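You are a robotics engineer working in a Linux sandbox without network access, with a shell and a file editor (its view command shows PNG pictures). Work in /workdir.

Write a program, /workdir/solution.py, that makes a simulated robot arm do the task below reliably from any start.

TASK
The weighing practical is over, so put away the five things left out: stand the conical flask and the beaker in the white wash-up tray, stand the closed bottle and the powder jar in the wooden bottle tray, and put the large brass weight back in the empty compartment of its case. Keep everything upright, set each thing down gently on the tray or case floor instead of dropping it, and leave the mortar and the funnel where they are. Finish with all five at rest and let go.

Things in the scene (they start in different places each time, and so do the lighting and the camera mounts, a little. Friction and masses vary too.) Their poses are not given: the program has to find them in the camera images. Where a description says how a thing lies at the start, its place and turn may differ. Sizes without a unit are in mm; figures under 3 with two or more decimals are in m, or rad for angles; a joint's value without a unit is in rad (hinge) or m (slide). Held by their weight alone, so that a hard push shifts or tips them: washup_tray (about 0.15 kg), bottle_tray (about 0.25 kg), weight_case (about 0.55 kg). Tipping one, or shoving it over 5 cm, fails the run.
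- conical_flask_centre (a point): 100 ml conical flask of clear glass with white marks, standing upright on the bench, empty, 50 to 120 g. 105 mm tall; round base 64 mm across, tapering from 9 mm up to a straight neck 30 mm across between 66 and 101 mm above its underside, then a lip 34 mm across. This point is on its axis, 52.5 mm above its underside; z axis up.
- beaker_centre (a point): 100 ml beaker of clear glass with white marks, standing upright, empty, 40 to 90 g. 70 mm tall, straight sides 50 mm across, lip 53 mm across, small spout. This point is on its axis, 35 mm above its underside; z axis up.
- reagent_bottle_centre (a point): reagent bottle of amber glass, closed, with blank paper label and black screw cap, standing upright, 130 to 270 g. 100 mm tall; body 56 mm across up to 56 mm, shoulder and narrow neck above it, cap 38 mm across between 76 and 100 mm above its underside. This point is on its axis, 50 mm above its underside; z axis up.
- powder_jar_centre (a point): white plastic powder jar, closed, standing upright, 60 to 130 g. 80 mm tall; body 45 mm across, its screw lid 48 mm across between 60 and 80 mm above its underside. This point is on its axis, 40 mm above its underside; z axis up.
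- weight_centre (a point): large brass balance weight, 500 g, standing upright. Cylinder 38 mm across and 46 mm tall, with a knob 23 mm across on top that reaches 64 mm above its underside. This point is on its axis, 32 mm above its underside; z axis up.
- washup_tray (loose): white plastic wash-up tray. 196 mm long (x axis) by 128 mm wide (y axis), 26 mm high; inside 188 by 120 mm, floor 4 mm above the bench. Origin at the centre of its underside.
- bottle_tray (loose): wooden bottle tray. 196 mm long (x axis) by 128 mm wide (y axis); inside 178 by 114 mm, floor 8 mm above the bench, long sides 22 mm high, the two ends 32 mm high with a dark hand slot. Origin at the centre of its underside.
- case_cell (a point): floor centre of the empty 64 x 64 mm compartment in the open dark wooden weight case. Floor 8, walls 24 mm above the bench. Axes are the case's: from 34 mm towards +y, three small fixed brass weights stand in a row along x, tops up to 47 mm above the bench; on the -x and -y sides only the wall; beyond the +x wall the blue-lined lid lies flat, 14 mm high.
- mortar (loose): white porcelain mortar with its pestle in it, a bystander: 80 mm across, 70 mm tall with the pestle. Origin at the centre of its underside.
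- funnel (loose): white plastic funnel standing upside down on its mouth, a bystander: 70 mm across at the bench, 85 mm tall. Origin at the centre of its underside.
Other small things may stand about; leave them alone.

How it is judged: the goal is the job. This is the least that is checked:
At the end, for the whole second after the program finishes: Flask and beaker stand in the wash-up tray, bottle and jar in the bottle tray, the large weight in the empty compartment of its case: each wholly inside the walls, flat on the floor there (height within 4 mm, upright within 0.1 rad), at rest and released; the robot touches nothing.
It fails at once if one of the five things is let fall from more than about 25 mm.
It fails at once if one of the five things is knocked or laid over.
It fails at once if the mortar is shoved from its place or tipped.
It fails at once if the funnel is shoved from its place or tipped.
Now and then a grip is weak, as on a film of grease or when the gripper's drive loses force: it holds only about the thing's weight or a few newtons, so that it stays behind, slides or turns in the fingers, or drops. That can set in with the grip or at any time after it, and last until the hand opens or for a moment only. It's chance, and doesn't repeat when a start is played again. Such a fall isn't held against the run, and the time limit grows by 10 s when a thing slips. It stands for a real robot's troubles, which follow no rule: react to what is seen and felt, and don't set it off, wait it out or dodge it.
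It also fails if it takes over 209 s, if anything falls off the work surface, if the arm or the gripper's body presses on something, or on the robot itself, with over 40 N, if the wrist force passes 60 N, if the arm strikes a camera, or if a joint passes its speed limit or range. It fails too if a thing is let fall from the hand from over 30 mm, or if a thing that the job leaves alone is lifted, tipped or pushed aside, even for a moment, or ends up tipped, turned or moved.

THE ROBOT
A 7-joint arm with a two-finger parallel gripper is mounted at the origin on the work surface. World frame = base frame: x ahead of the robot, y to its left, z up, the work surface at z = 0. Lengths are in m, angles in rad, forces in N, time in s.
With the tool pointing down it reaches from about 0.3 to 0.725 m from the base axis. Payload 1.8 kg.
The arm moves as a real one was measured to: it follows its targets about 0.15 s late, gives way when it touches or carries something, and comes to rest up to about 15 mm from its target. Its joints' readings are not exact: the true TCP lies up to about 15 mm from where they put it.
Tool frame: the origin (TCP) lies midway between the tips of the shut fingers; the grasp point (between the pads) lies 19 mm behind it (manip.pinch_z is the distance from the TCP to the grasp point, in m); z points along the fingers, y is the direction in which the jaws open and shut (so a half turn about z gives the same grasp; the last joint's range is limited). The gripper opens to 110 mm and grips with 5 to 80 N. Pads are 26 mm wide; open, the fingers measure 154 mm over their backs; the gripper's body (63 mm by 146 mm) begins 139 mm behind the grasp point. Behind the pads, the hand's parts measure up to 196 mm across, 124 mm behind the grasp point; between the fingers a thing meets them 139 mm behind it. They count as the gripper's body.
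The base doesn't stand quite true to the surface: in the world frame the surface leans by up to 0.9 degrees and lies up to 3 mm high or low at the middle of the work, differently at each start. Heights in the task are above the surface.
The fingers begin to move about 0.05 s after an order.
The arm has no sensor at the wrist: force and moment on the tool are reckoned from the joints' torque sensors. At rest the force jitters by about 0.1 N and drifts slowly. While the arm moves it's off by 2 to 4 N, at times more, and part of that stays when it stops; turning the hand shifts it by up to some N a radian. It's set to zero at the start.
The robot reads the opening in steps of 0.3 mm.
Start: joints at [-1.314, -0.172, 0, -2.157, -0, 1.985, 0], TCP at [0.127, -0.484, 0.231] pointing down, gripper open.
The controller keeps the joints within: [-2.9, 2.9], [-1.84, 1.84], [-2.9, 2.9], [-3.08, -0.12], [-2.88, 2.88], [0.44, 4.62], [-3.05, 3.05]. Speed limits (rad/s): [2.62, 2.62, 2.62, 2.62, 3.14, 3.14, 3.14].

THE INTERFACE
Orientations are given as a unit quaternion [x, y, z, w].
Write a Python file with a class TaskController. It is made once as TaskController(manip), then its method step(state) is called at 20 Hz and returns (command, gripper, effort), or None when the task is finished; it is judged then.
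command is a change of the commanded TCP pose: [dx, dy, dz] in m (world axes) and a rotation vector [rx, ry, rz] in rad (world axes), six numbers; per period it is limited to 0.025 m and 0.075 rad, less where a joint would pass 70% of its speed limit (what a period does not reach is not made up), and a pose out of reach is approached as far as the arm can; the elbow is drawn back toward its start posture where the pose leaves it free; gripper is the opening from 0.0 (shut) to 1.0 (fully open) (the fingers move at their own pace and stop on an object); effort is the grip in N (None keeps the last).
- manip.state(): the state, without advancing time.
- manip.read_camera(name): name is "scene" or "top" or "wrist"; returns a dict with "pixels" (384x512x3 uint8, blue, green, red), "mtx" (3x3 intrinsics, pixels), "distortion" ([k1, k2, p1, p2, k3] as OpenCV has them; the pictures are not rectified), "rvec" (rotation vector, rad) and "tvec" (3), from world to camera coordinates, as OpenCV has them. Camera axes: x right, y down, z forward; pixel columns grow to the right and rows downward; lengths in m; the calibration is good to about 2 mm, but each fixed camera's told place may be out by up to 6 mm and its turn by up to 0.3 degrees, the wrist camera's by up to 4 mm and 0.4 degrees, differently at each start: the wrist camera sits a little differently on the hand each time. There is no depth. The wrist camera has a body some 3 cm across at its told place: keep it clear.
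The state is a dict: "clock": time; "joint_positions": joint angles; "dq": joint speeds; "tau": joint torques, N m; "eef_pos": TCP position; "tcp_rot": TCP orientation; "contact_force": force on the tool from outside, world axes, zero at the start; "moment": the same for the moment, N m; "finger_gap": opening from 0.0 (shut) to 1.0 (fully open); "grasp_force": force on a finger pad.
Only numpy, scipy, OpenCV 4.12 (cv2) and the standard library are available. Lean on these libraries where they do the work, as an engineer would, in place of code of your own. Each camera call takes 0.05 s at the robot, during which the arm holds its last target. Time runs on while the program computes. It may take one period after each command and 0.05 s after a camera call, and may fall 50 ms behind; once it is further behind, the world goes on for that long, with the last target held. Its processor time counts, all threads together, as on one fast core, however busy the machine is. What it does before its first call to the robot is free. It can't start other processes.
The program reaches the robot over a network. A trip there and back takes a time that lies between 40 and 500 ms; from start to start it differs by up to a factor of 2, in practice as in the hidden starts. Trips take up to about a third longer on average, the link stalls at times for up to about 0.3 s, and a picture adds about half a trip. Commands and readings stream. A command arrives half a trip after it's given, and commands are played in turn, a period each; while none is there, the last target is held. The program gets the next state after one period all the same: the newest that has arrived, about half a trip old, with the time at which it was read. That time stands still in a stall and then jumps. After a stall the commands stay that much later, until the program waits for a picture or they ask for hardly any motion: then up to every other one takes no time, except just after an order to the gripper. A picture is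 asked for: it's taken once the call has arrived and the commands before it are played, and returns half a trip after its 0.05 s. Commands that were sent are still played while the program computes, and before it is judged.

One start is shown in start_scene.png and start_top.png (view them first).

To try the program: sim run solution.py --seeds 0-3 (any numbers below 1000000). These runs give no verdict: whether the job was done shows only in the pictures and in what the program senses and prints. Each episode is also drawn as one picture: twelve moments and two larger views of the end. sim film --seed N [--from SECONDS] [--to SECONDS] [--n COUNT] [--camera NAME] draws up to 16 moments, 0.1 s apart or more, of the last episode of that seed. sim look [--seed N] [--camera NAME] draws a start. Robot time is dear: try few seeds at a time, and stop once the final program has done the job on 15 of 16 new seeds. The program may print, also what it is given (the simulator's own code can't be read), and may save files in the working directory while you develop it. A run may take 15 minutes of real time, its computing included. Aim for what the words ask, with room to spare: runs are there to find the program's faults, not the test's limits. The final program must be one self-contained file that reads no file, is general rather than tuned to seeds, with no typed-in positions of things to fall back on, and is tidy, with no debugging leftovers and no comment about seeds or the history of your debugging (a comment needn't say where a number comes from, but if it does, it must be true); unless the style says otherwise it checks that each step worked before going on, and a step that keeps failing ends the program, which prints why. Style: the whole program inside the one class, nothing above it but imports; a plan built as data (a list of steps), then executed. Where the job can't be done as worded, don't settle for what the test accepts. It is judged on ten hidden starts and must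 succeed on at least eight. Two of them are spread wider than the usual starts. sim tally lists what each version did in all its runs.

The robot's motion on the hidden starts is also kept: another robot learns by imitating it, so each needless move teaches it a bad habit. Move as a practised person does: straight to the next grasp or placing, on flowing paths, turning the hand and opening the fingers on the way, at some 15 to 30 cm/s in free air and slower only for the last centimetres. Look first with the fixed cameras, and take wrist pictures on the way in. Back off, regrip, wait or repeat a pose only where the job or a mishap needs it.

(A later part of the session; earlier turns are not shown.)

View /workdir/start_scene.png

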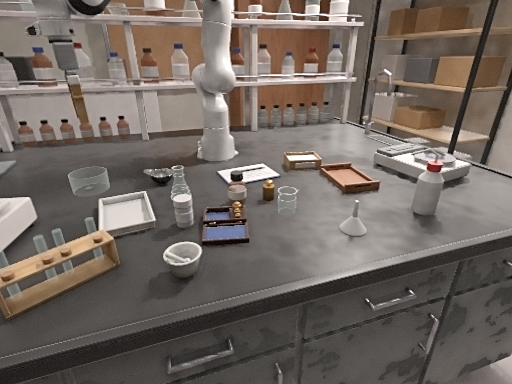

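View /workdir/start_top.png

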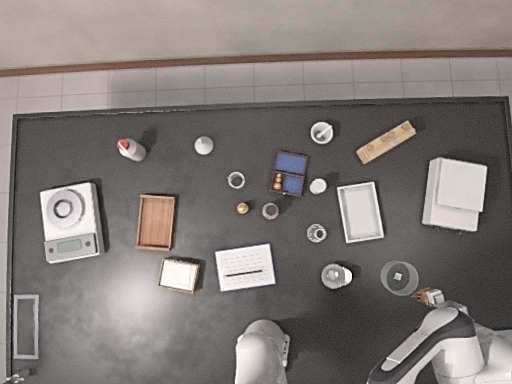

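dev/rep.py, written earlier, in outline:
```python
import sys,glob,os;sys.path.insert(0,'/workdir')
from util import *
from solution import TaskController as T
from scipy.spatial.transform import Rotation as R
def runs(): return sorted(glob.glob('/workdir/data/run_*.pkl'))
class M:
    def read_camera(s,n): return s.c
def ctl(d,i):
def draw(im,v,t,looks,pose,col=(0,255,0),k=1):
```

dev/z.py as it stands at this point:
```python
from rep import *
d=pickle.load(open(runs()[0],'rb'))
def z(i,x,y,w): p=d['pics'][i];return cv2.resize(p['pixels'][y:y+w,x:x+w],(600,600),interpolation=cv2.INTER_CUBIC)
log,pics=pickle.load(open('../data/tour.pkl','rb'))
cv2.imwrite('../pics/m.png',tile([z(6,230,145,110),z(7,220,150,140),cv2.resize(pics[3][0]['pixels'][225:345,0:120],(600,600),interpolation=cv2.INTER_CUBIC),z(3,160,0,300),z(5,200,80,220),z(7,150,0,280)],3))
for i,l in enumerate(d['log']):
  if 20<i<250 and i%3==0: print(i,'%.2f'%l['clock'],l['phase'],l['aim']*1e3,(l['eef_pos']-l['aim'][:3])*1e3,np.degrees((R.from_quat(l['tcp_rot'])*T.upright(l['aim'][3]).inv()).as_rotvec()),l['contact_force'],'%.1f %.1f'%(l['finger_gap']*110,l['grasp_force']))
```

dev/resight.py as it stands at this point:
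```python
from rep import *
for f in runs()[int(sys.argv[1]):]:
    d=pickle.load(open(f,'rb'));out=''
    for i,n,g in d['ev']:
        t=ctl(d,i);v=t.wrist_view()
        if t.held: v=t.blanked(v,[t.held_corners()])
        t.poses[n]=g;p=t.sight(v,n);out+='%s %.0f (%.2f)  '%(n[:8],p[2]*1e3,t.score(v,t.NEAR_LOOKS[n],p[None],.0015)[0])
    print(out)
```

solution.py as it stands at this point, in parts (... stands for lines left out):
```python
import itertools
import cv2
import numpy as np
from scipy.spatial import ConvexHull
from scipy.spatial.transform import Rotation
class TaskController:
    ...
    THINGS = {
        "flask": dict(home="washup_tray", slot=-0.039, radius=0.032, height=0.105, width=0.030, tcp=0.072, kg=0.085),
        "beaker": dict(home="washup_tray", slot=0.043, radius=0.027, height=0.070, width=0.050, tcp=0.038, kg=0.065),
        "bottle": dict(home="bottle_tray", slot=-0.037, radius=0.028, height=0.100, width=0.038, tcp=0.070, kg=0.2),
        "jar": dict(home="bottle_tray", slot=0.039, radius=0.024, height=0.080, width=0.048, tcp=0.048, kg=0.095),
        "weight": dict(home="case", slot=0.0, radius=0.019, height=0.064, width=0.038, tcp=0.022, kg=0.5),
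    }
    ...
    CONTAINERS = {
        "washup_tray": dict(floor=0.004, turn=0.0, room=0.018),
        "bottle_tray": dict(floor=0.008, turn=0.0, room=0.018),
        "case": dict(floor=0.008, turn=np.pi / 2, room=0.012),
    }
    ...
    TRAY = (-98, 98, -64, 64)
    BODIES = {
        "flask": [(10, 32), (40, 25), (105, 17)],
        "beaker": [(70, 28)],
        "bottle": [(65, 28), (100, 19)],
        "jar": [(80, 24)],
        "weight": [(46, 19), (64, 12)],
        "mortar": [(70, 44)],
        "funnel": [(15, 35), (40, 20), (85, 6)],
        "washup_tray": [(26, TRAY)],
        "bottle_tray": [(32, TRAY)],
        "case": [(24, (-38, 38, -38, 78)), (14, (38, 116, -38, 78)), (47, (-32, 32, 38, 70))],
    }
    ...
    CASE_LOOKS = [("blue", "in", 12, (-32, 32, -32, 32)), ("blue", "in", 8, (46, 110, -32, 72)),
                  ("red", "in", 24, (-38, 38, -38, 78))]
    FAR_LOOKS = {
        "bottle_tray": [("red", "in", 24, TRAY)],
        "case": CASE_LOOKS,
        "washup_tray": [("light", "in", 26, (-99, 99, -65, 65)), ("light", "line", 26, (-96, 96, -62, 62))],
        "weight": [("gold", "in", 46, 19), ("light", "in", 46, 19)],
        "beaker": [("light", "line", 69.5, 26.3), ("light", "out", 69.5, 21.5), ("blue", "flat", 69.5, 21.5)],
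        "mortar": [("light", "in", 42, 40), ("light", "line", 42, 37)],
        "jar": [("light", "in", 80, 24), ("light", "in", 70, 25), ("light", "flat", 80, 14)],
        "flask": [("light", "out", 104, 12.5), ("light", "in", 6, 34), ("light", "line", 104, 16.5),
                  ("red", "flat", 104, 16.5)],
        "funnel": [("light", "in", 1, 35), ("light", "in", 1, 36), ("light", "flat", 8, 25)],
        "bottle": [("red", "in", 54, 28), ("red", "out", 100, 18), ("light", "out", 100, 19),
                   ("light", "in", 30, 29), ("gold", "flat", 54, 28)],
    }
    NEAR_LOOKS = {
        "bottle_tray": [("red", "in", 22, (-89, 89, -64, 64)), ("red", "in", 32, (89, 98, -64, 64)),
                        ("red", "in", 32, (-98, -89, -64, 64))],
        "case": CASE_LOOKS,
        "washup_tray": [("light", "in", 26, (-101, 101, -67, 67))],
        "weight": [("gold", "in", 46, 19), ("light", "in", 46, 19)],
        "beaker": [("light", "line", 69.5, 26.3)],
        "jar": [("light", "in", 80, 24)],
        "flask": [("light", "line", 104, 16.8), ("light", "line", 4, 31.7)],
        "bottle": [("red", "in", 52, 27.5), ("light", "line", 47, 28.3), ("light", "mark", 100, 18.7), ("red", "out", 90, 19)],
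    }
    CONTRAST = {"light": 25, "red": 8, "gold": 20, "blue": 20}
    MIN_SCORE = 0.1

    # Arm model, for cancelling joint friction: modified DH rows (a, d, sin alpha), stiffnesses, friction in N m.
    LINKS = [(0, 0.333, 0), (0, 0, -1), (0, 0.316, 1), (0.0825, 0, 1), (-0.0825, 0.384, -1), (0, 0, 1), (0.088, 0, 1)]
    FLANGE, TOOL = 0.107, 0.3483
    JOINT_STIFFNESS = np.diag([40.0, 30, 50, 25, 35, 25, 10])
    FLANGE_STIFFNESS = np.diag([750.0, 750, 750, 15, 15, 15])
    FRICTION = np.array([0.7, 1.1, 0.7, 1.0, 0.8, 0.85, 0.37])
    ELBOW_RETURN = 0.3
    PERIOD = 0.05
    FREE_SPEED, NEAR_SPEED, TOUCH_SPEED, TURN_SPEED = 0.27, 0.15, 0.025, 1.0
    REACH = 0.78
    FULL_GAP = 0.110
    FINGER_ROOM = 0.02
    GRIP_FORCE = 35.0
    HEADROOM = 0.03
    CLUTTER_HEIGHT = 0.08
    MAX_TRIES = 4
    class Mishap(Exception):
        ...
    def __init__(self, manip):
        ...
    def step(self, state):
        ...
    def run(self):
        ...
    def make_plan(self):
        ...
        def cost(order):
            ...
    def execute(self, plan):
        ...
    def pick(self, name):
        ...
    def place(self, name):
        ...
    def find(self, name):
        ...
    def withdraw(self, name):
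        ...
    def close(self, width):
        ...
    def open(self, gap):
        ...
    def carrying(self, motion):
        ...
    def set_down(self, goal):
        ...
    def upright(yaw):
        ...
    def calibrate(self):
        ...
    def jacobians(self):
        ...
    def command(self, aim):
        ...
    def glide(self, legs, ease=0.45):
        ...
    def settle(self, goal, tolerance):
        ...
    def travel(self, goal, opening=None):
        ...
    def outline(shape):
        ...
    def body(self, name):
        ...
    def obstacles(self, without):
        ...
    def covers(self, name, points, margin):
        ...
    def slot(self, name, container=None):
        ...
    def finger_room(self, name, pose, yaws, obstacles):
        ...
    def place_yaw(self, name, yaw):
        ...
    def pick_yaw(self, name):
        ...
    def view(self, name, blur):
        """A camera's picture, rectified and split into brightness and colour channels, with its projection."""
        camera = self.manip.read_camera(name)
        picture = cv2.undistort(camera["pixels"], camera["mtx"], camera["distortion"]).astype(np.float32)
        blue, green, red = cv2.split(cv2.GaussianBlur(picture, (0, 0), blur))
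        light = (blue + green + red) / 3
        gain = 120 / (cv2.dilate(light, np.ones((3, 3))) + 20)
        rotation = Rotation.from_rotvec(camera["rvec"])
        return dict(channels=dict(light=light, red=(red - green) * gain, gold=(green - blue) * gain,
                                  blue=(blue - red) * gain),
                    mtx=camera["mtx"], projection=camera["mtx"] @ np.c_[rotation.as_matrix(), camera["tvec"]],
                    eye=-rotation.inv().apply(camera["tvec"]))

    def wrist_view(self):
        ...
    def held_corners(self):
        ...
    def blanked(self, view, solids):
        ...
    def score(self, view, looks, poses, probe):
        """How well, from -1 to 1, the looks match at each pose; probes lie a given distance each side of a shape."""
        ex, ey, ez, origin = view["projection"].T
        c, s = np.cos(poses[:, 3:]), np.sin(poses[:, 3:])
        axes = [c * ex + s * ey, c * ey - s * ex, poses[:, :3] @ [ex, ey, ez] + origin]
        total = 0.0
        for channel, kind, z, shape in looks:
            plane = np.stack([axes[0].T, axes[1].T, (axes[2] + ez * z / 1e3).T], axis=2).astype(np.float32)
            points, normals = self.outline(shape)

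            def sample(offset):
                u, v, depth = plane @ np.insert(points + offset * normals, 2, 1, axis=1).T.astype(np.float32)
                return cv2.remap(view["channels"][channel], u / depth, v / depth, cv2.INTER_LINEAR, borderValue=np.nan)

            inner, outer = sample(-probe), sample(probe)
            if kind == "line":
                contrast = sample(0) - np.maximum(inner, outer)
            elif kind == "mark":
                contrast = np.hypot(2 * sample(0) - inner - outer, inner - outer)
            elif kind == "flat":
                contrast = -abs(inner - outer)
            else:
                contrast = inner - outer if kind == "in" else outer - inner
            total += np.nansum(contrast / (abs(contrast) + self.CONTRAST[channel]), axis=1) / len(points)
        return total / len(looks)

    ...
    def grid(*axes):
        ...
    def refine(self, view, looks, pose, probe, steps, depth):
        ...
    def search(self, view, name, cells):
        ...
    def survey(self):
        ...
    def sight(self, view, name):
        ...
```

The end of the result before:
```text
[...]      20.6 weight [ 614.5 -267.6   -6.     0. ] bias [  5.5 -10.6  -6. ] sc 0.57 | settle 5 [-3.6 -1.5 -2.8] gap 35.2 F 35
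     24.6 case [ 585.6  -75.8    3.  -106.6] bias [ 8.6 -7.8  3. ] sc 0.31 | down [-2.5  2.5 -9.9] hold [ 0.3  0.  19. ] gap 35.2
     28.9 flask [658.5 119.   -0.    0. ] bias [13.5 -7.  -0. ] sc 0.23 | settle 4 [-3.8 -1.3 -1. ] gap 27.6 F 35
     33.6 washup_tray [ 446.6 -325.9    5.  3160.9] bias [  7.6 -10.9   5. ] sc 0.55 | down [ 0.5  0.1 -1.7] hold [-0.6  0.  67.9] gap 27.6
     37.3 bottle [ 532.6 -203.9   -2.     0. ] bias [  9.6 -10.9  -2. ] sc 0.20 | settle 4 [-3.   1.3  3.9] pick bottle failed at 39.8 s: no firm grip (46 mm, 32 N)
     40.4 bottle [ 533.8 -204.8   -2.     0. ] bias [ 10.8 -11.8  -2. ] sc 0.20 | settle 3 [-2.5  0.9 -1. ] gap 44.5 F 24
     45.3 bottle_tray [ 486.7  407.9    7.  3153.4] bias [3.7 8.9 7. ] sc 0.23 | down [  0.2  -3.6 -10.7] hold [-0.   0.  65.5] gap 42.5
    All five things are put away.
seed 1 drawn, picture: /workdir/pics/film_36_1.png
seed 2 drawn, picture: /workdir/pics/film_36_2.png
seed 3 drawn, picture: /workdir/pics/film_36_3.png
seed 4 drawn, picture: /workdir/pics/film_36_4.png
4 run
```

```bash
cd /workdir/dev; cat > crops.py <<'E'
from rep import *
names=sys.argv[1].split(',');ims=[]
for f in runs()[int(sys.argv[2]):]:
    d=pickle.load(open(f,'rb'))
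    for i,n,g in d['ev']:
        if n not in names: continue
        t=ctl(d,i);v=t.wrist_view();p=d['pics'][i]
        if t.held: v=t.blanked(v,[t.held_corners()])
        t.poses[n]=g
        try:q=t.sight(v,n)
        except t.Mishap: q=g
        k=1.3 if n in t.CONTAINERS else 3
        im=cv2.resize(cv2.undistort(p['pixels'],p['mtx'],p['distortion']),None,fx=k,fy=k,interpolation=cv2.INTER_CUBIC);draw(im,v,t,t.NEAR_LOOKS[n],q,k=k)
        x,y=int(285*k-190),max(0,int(195*k-190)-(60 if k<2 else 0));im=im[y:y+380,x:x+380].copy();cv2.putText(im,'%.0f %.2f'%(q[2]*1e3,t.score(v,t.NEAR_LOOKS[n],q[None],.0015)[0]),(5,20),0,.6,(0,255,255));ims.append(im)
cv2.imwrite('../pics/m.png',tile(ims[:25],5))
E
python3 crops.py flask,bottle,weight,bottle_tray 1
```

View /workdir/pics/m.png

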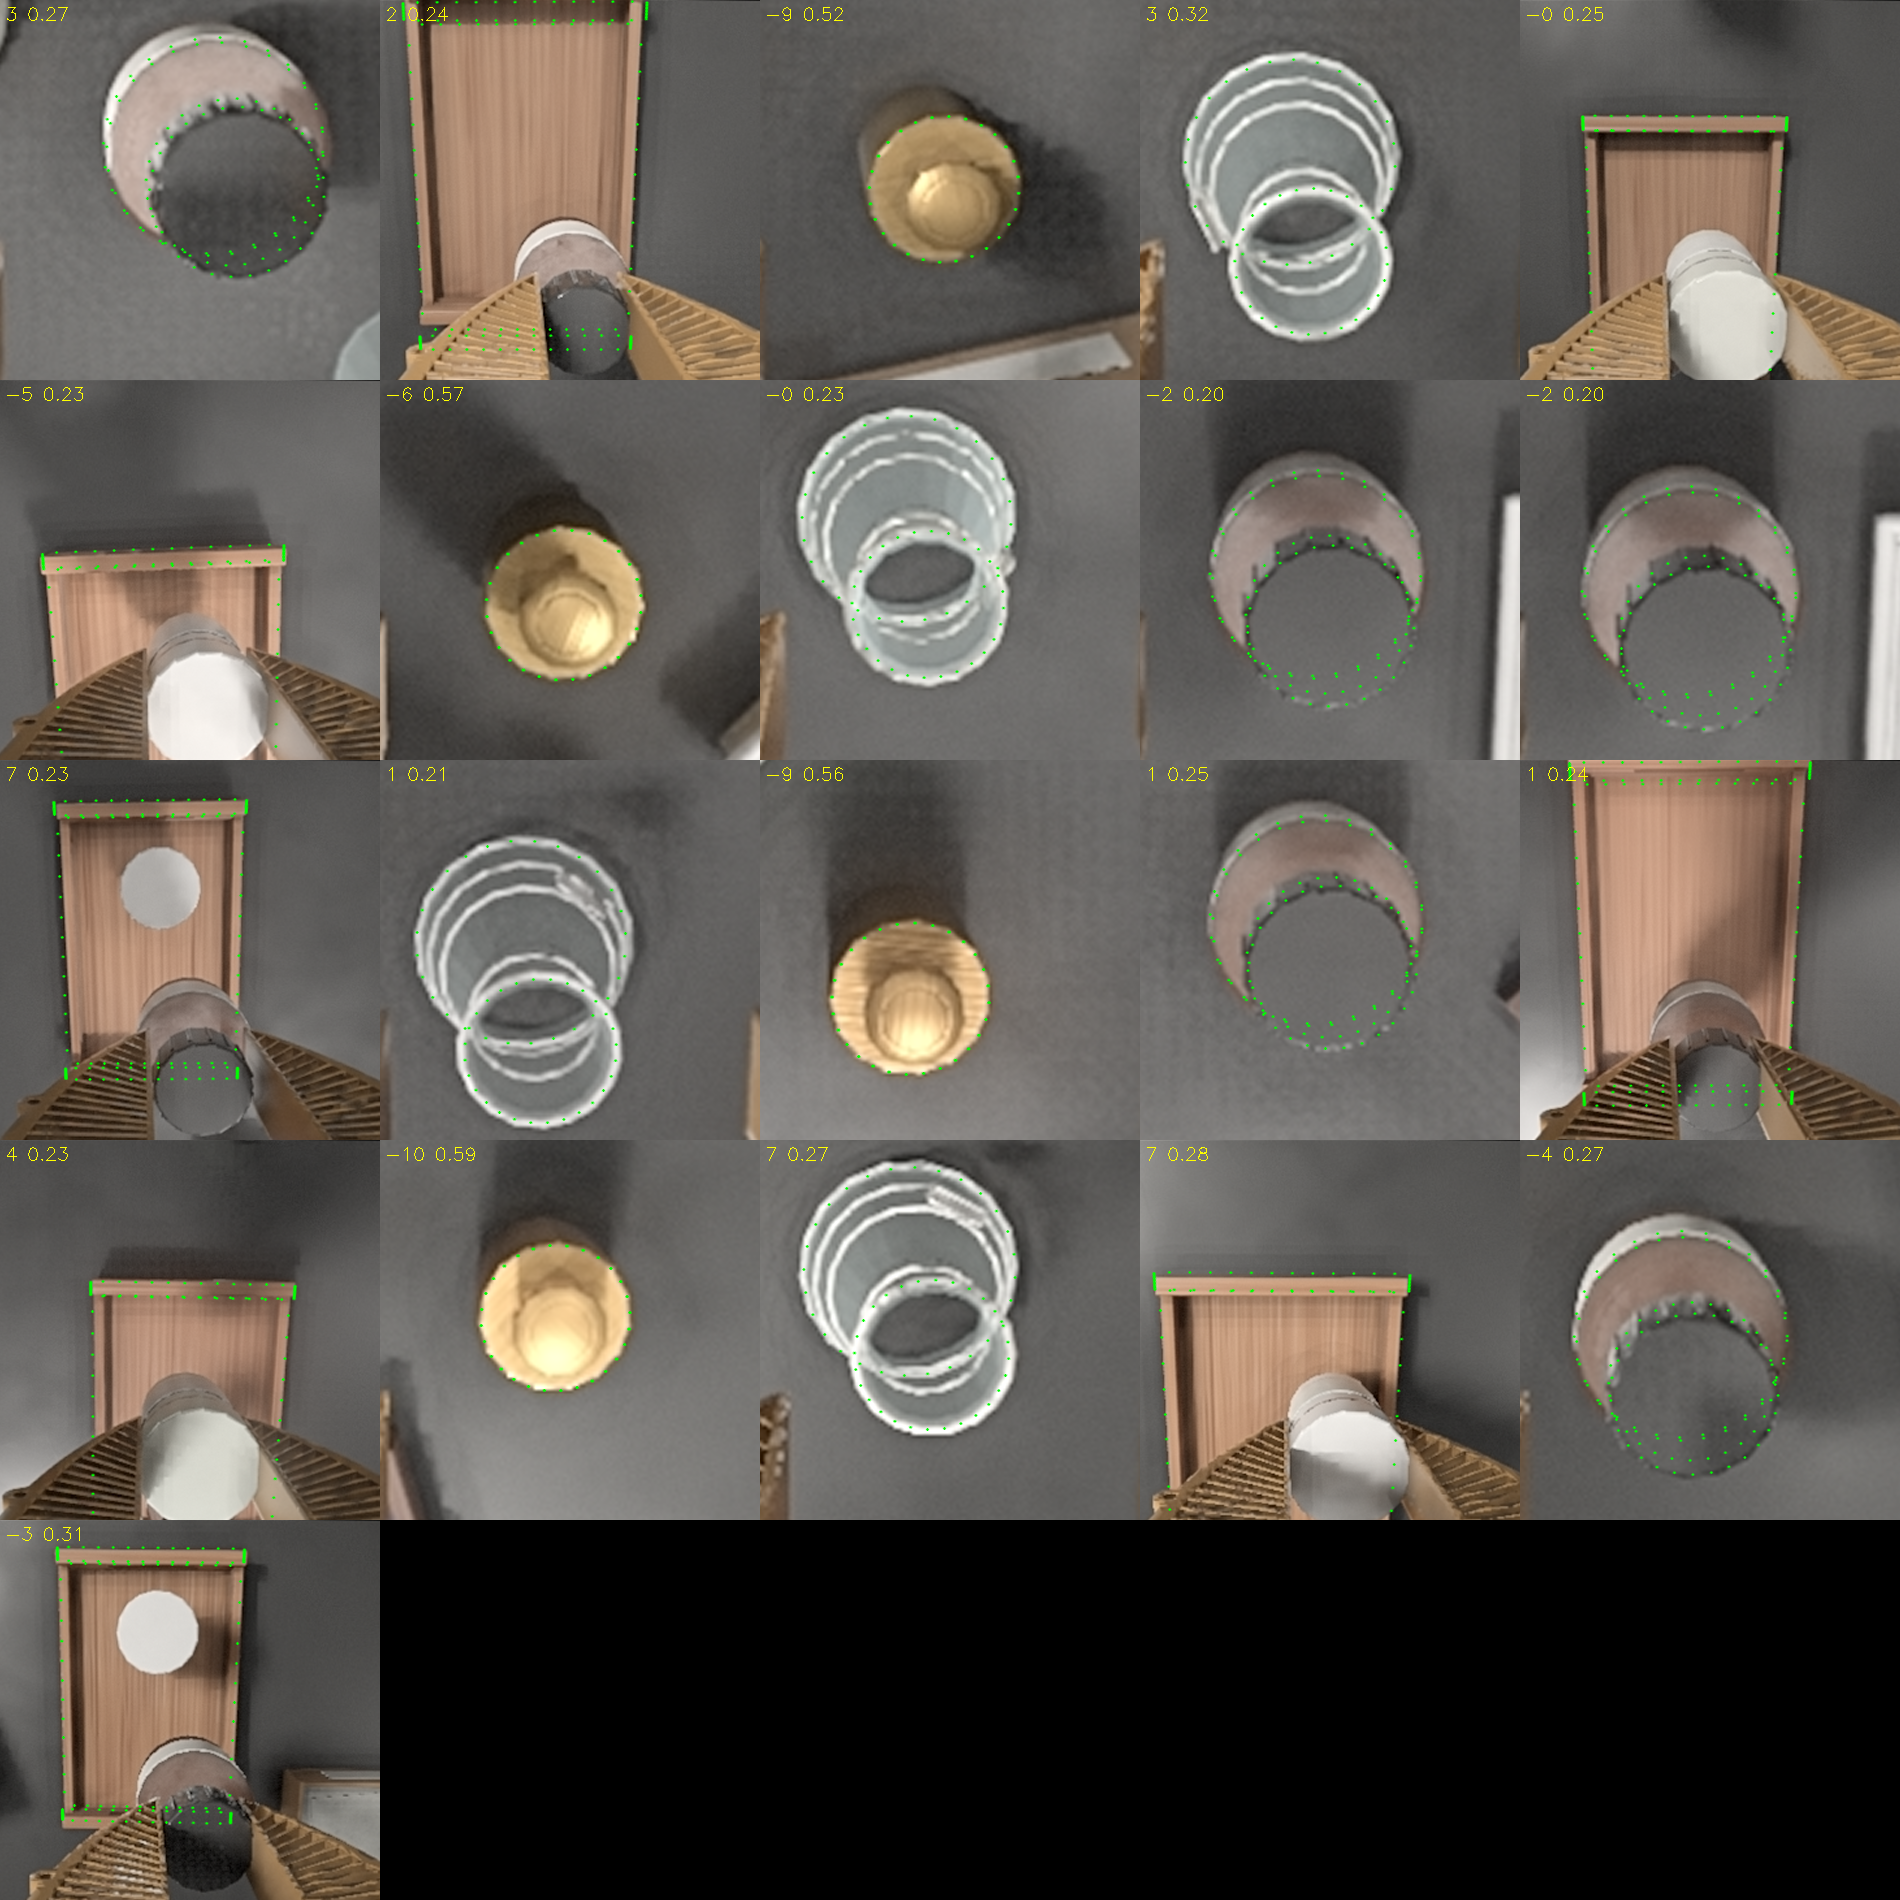

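```bash
cd /workdir; python3 - <<'E'
s=open('solution.py').read()
a=s.index('    NEAR_LOOKS');b=s.index('    CONTRAST')
s=s[:a]+'''    NEAR_LOOKS = {
        "bottle_tray": [("red", "in", 22, (-89, 89, -64, 64)), ("red", "in", 32, (-97, 97, -66, 66)),
                        ("light", "edge", 22, (-89, 89, -64, 64)), ("light", "edge", 32, (-98, 98, -64, 64))],
        "case": [("blue", "in", 14, (-32, 32, -32, 32)), ("blue", "in", 10, (46, 110, -32, 72)),
                 ("red", "in", 24, (-38.5, 38.5, -38.5, 78.5)), ("light", "edge", 24, (-38, 38, -38, 78))],
        "washup_tray": [("light", "in", 26, (-101.5, 101.5, -67.3, 67.3))],
        "weight": [("gold", "in", 46, 18.5), ("light", "in", 46, 18.5)],
        "beaker": [("light", "line", 69.5, 26.3)],
        "jar": [("light", "in", 80, 23.8)],
        "flask": [("light", "line", 104, 16.8), ("light", "line", 4, 31.7)],
        "bottle": [("red", "in", 52, 27.5), ("light", "line", 47, 28.3), ("light", "mark", 100, 18.7),
                   ("red", "out", 90, 19)],
    }
'''+s[b:]
s=s.replace('''        picture = cv2.undistort(camera["pixels"], camera["mtx"], camera["distortion"]).astype(np.float32)
''','''        maps = cv2.initUndistortRectifyMap(camera["mtx"], camera["distortion"], None, camera["mtx"],
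                                           camera["pixels"].shape[1::-1], cv2.CV_32FC1)
        picture = cv2.remap(np.float32(camera["pixels"]), *maps, cv2.INTER_LINEAR, borderMode=cv2.BORDER_REPLICATE)
''')
s=s.replace('''            inner, outer = sample(-probe), sample(probe)
''','''            reach = max(probe, 0.0025) if kind == "line" else probe
            inner, outer = sample(-reach), sample(reach)
''')
s=s.replace('''            elif kind == "flat":
                contrast = -abs(inner - outer)''','''            elif kind == "edge":
                contrast = abs(inner - outer)
            elif kind == "flat":
                contrast = -abs(inner - outer)''')
open('solution.py','w').write(s)
E
cat > dev/resight.py <<'E'
from rep import *
import collections
res=collections.defaultdict(list)
for f in runs()[int(sys.argv[1]):]:
    d=pickle.load(open(f,'rb'));out='';L=d['log']
    for j,(i,n,g) in enumerate(d['ev']):
        t=ctl(d,i);v=t.wrist_view()
        if t.held: v=t.blanked(v,[t.held_corners()])
        t.poses[n]=g;p=t.sight(v,n);out+='%s %.0f (%.2f) '%(n[:8],p[2]*1e3,t.score(v,t.NEAR_LOOKS[n],p[None],.0015)[0])
        k=d['pics'][i]['k'];k2=d['pics'][i+1]['k']
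        if not t.held:
            kk=[q for q in range(k,k2) if L[q]['phase']=='close']
            if kk: hold=L[kk[-1]]['eef_pos'][2]-p[2]
        else:
            kk=[q for q in range(k,k2) if L[q]['phase']=='down']
            if not kk: continue
            r=(min(L[q]['eef_pos'][2] for q in range(k,kk[-1]+3))-hold-p[2]-t.CONTAINERS[n]['floor'])*1e3;res[t.held].append(r);out+='[%.0f %.0f %.0f] '%(r,*(p-d['poses0'][n])[:2]*1e3)
    print(out)
for k,v in res.items(): print(k,np.array(v),'%.1f +- %.1f'%(np.mean(v),np.std(v)))
E
cd dev; python3 resight.py 0
cat > inhand.py <<'E'
from rep import *
H={"weight": [("light", "edge", 46, 18.5),("light", "edge", 62, 11)],
        "beaker": [("light", "mark", 69.5, 26.3)],
        "jar": [("light", "edge", 80, 23.8)],
        "flask": [("light", "mark", 104, 16.8), ("light", "mark", 4, 31.7)],
        "bottle": [("light", "line", 47, 28.3), ("light", "edge", 100, 18.7)]}
ims=[]
for f in runs()[int(sys.argv[1]):]:
    d=pickle.load(open(f,'rb'))
    for i,n,g in d['ev']:
        t=ctl(d,i)
        if not t.held: continue
        v=t.wrist_view();M_=t.tool_in_camera*[1,-1,-1,1];v=dict(v,projection=v['mtx']@M_,eye=-M_[:,:3].T@M_[:,3])
        p0=np.r_[t.hold*[1,-1,-1],0];P=p0+t.grid(np.arange(-.012,.0121,.001),np.arange(-.005,.0051,.001),np.arange(-.036,.012,.002),[0])
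        sc=t.score(v,H[t.held],P,.0012);q=P[sc.argmax()];far=np.abs(P[:,2]-q[2])>.012
        print(t.held,(q-p0)*1e3,'%.2f %.2f'%(sc.max(),sc[far].max()))
        p=d['pics'][i];k=2.4;im=cv2.resize(cv2.undistort(p['pixels'],p['mtx'],p['distortion']),None,fx=k,fy=k,interpolation=cv2.INTER_CUBIC);draw(im,v,t,H[t.held],q,k=k);ims.append(im[370:750,520:900])
cv2.imwrite('../pics/m.png',tile(ims[:25],5))
E
python3 inhand.py 1 | sort
```

View /workdir/pics/m.png

```text
flask 1 (0.55) washup_t 3 (0.55) [-3 -8 -14] weight 5 (0.57) case 4 (0.36) [1 -3 -10] bottle -10 (0.25) bottle_t 4 (0.35) [-12 4 1] bottle_t 2 (0.36) [-11 -5 0] bottle_t 3 (0.36) [-13 -5 0] jar 6 (0.74) bottle_t 11 (0.24) [-3 0 -1] beaker 7 (0.66) washup_t 3 (0.54) [-1 -7 -16] 
bottle 2 (0.28) bottle_t -4 (0.30) [5 4 12] weight -1 (0.53) case -0 (0.30) [-1 -5 -8] beaker -3 (0.67) washup_t 2 (0.52) [-0 6 -7] flask 1 (0.50) washup_t 6 (0.58) [-1 6 -6] jar -1 (0.76) bottle_t -2 (0.34) [3 19 11] 
jar 0 (0.80) bottle_t -8 (0.24) [6 10 8] beaker -1 (0.63) washup_t 4 (0.49) [-4 8 -11] weight 1 (0.57) case 2 (0.30) [-2 8 -9] flask -4 (0.41) washup_t 3 (0.55) [-4 7 -11] bottle -12 (0.20) bottle -0 (0.20) bottle_t -6 (0.38) [4 6 7] 
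beaker 4 (0.75) washup_t -1 (0.50) [1 12 -18] flask 1 (0.47) washup_t 3 (0.56) [-3 11 -18] weight -1 (0.56) case 4 (0.26) [-4 5 -17] case 3 (0.25) [-3 5 -17] bottle -7 (0.25) bottle_t -3 (0.30) [-0 18 -13] jar 0 (0.80) bottle_t -1 (0.24) [1 24 -14] 
weight -3 (0.59) case 3 (0.29) [-5 -4 -7] case 2 (0.29) [-4 -5 -7] flask 4 (0.44) washup_t -3 (0.55) [-1 -12 -17] jar -2 (0.79) bottle_t -0 (0.33) [4 1 7] beaker -0 (0.66) washup_t -2 (0.52) [-5 -11 -19] bottle -3 (0.29) bottle_t -1 (0.43) [6 6 7] 
flask [-3.4 -1.2 -3.7 -3.5 -0.7] -2.5 +- 1.3
weight [ 1.3 -1.  -1.9 -4.1 -3.  -4.9 -3.6] -2.5 +- 2.0
bottle [-12.5 -11.4 -13.2   5.    4.1  -0.2   6.3] -3.1 +- 8.2
jar [-3.3  3.1  5.6  0.9  3.7] 2.0 +- 3.1
beaker [-0.8 -0.5 -3.6  1.3 -4.8] -1.7 +- 2.2
beaker [-2.  3. -4.  0.] 0.34 0.30
beaker [-2. -1. -2.  0.] 0.40 0.37
beaker [-3. -1. -6.  0.] 0.32 0.31
beaker [0. 0. 2. 0.] 0.34 0.33
bottle [ -4.  -1. -30.   0.] 0.13 0.12
bottle [ 2.  3. 10.  0.] 0.13 0.12
bottle [ 4.  2. 10.  0.] 0.12 0.10
bottle [2. 1. 4. 0.] 0.15 0.12
flask [ -2.   1. -34.   0.] 0.26 0.25
flask [ 1.  0. -2.  0.] 0.27 0.23
flask [1. 0. 6. 0.] 0.24 0.23
flask [1. 1. 4. 0.] 0.30 0.28
jar [ 10.  -3. -34.   0.] 0.33 0.28
jar [-2. -1. -2.  0.] 0.38 0.30
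jar [-2. -1. -2.  0.] 0.41 0.30
jar [0. 3. 2. 0.] 0.36 0.29
weight [  2.   0. -34.   0.] 0.33 0.32
weight [ 1. -1. 10.  0.] 0.35 0.32
weight [ 1. -2. 10.  0.] 0.41 0.38
weight [-12.   0.  -2.   0.] 0.39 0.34
weight [-12.   0. -20.   0.] 0.37 0.37
weight [0. 0. 8. 0.] 0.42 0.37
```

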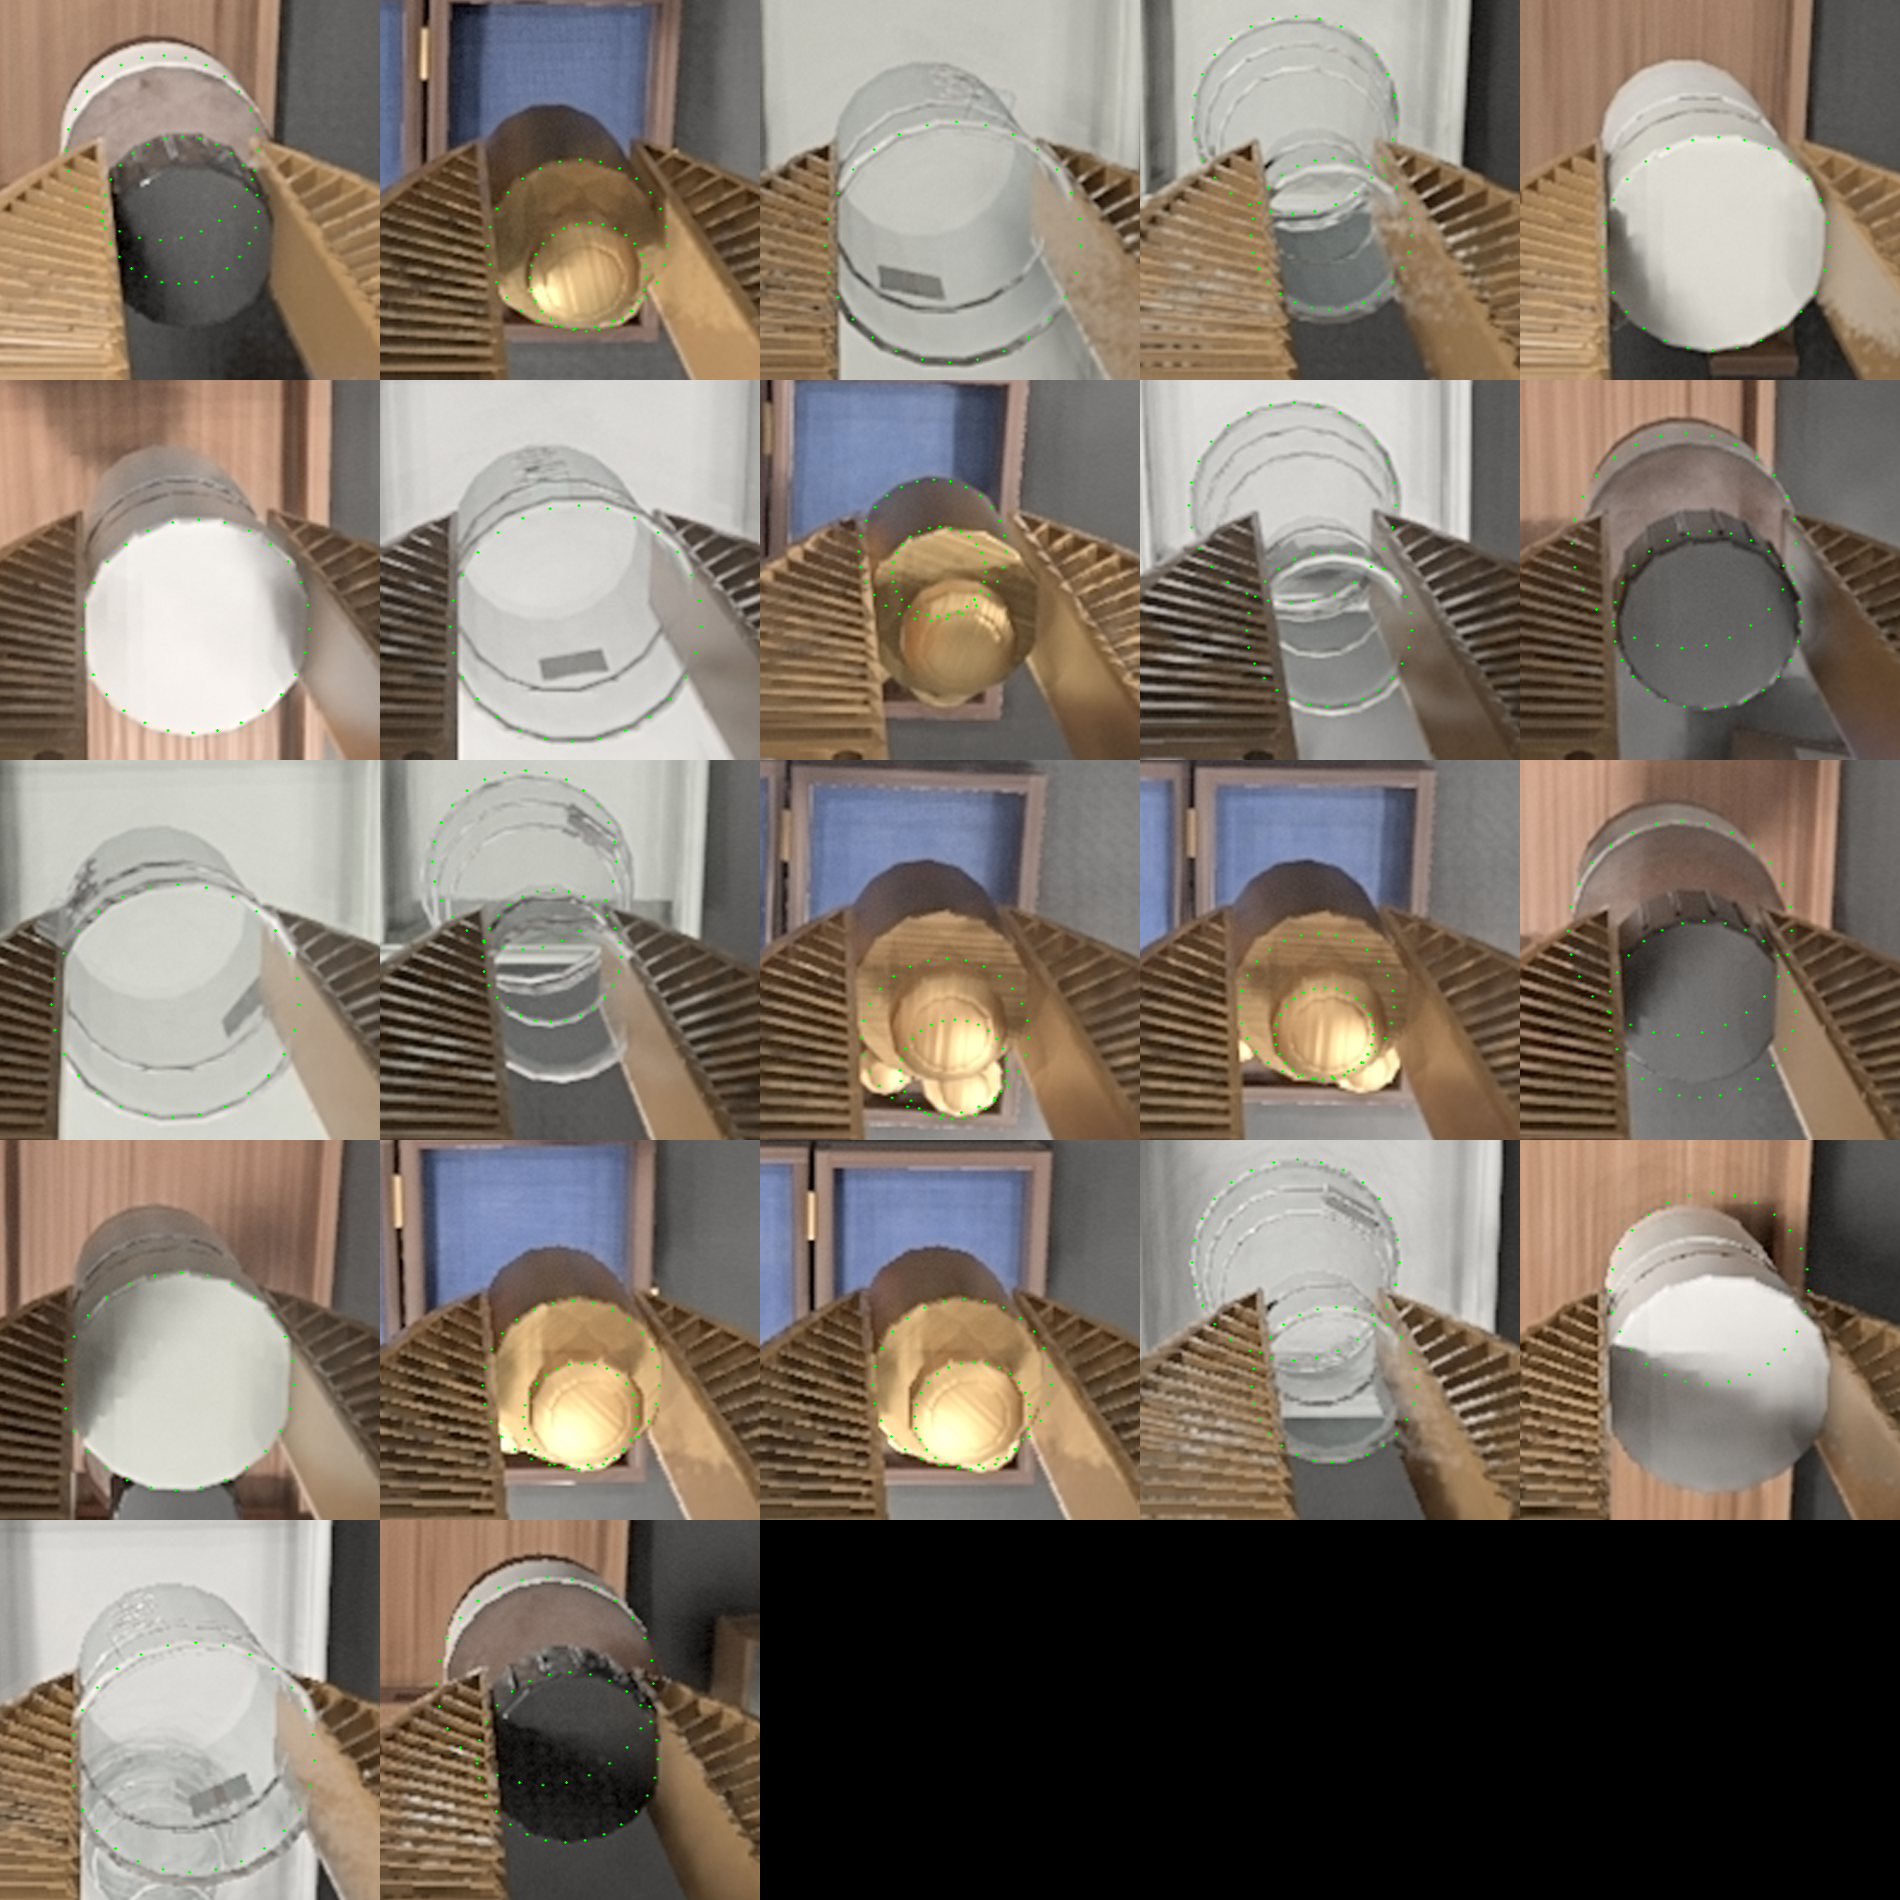

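```bash
cd /workdir/dev; cat > force.py <<'E'
from rep import *
ims=[]
for f in runs()[int(sys.argv[1]):]:
    L=pickle.load(open(f,'rb'))['log'];h=[l['held'] for l in L]
    i=0
    while i<len(L):
        if h[i]:
            j=i
            while j<len(L) and h[j]: j+=1
            im=np.full((250,400,3),255,np.uint8);S=L[i:j+8][:200]
            for y in range(-10,16,5): cv2.line(im,(0,150-8*y),(400,150-8*y),(150,150,150) if y==0 else (225,225,225))
            for fn,c in [(lambda l:150-8*l['contact_force'][2],(0,0,255)),(lambda l:250-1000*l['eef_pos'][2],(255,0,0)),(lambda l:250-1000*l['aim'][2],(255,180,180)),(lambda l:250-6*l['grasp_force'],(0,160,0)),(lambda l:250-2*110*l['finger_gap'],(0,0,0))]:
                cv2.polylines(im,[np.int32([(k*400/max(130,len(S)),fn(l)) for k,l in enumerate(S)])],False,c)
            cv2.putText(im,h[i],(5,15),0,.5,0);ims.append(im);i=j
        i+=1
cv2.imwrite('../pics/m.png',tile(ims[:30],5))
E
python3 force.py 0
```

View /workdir/pics/m.png

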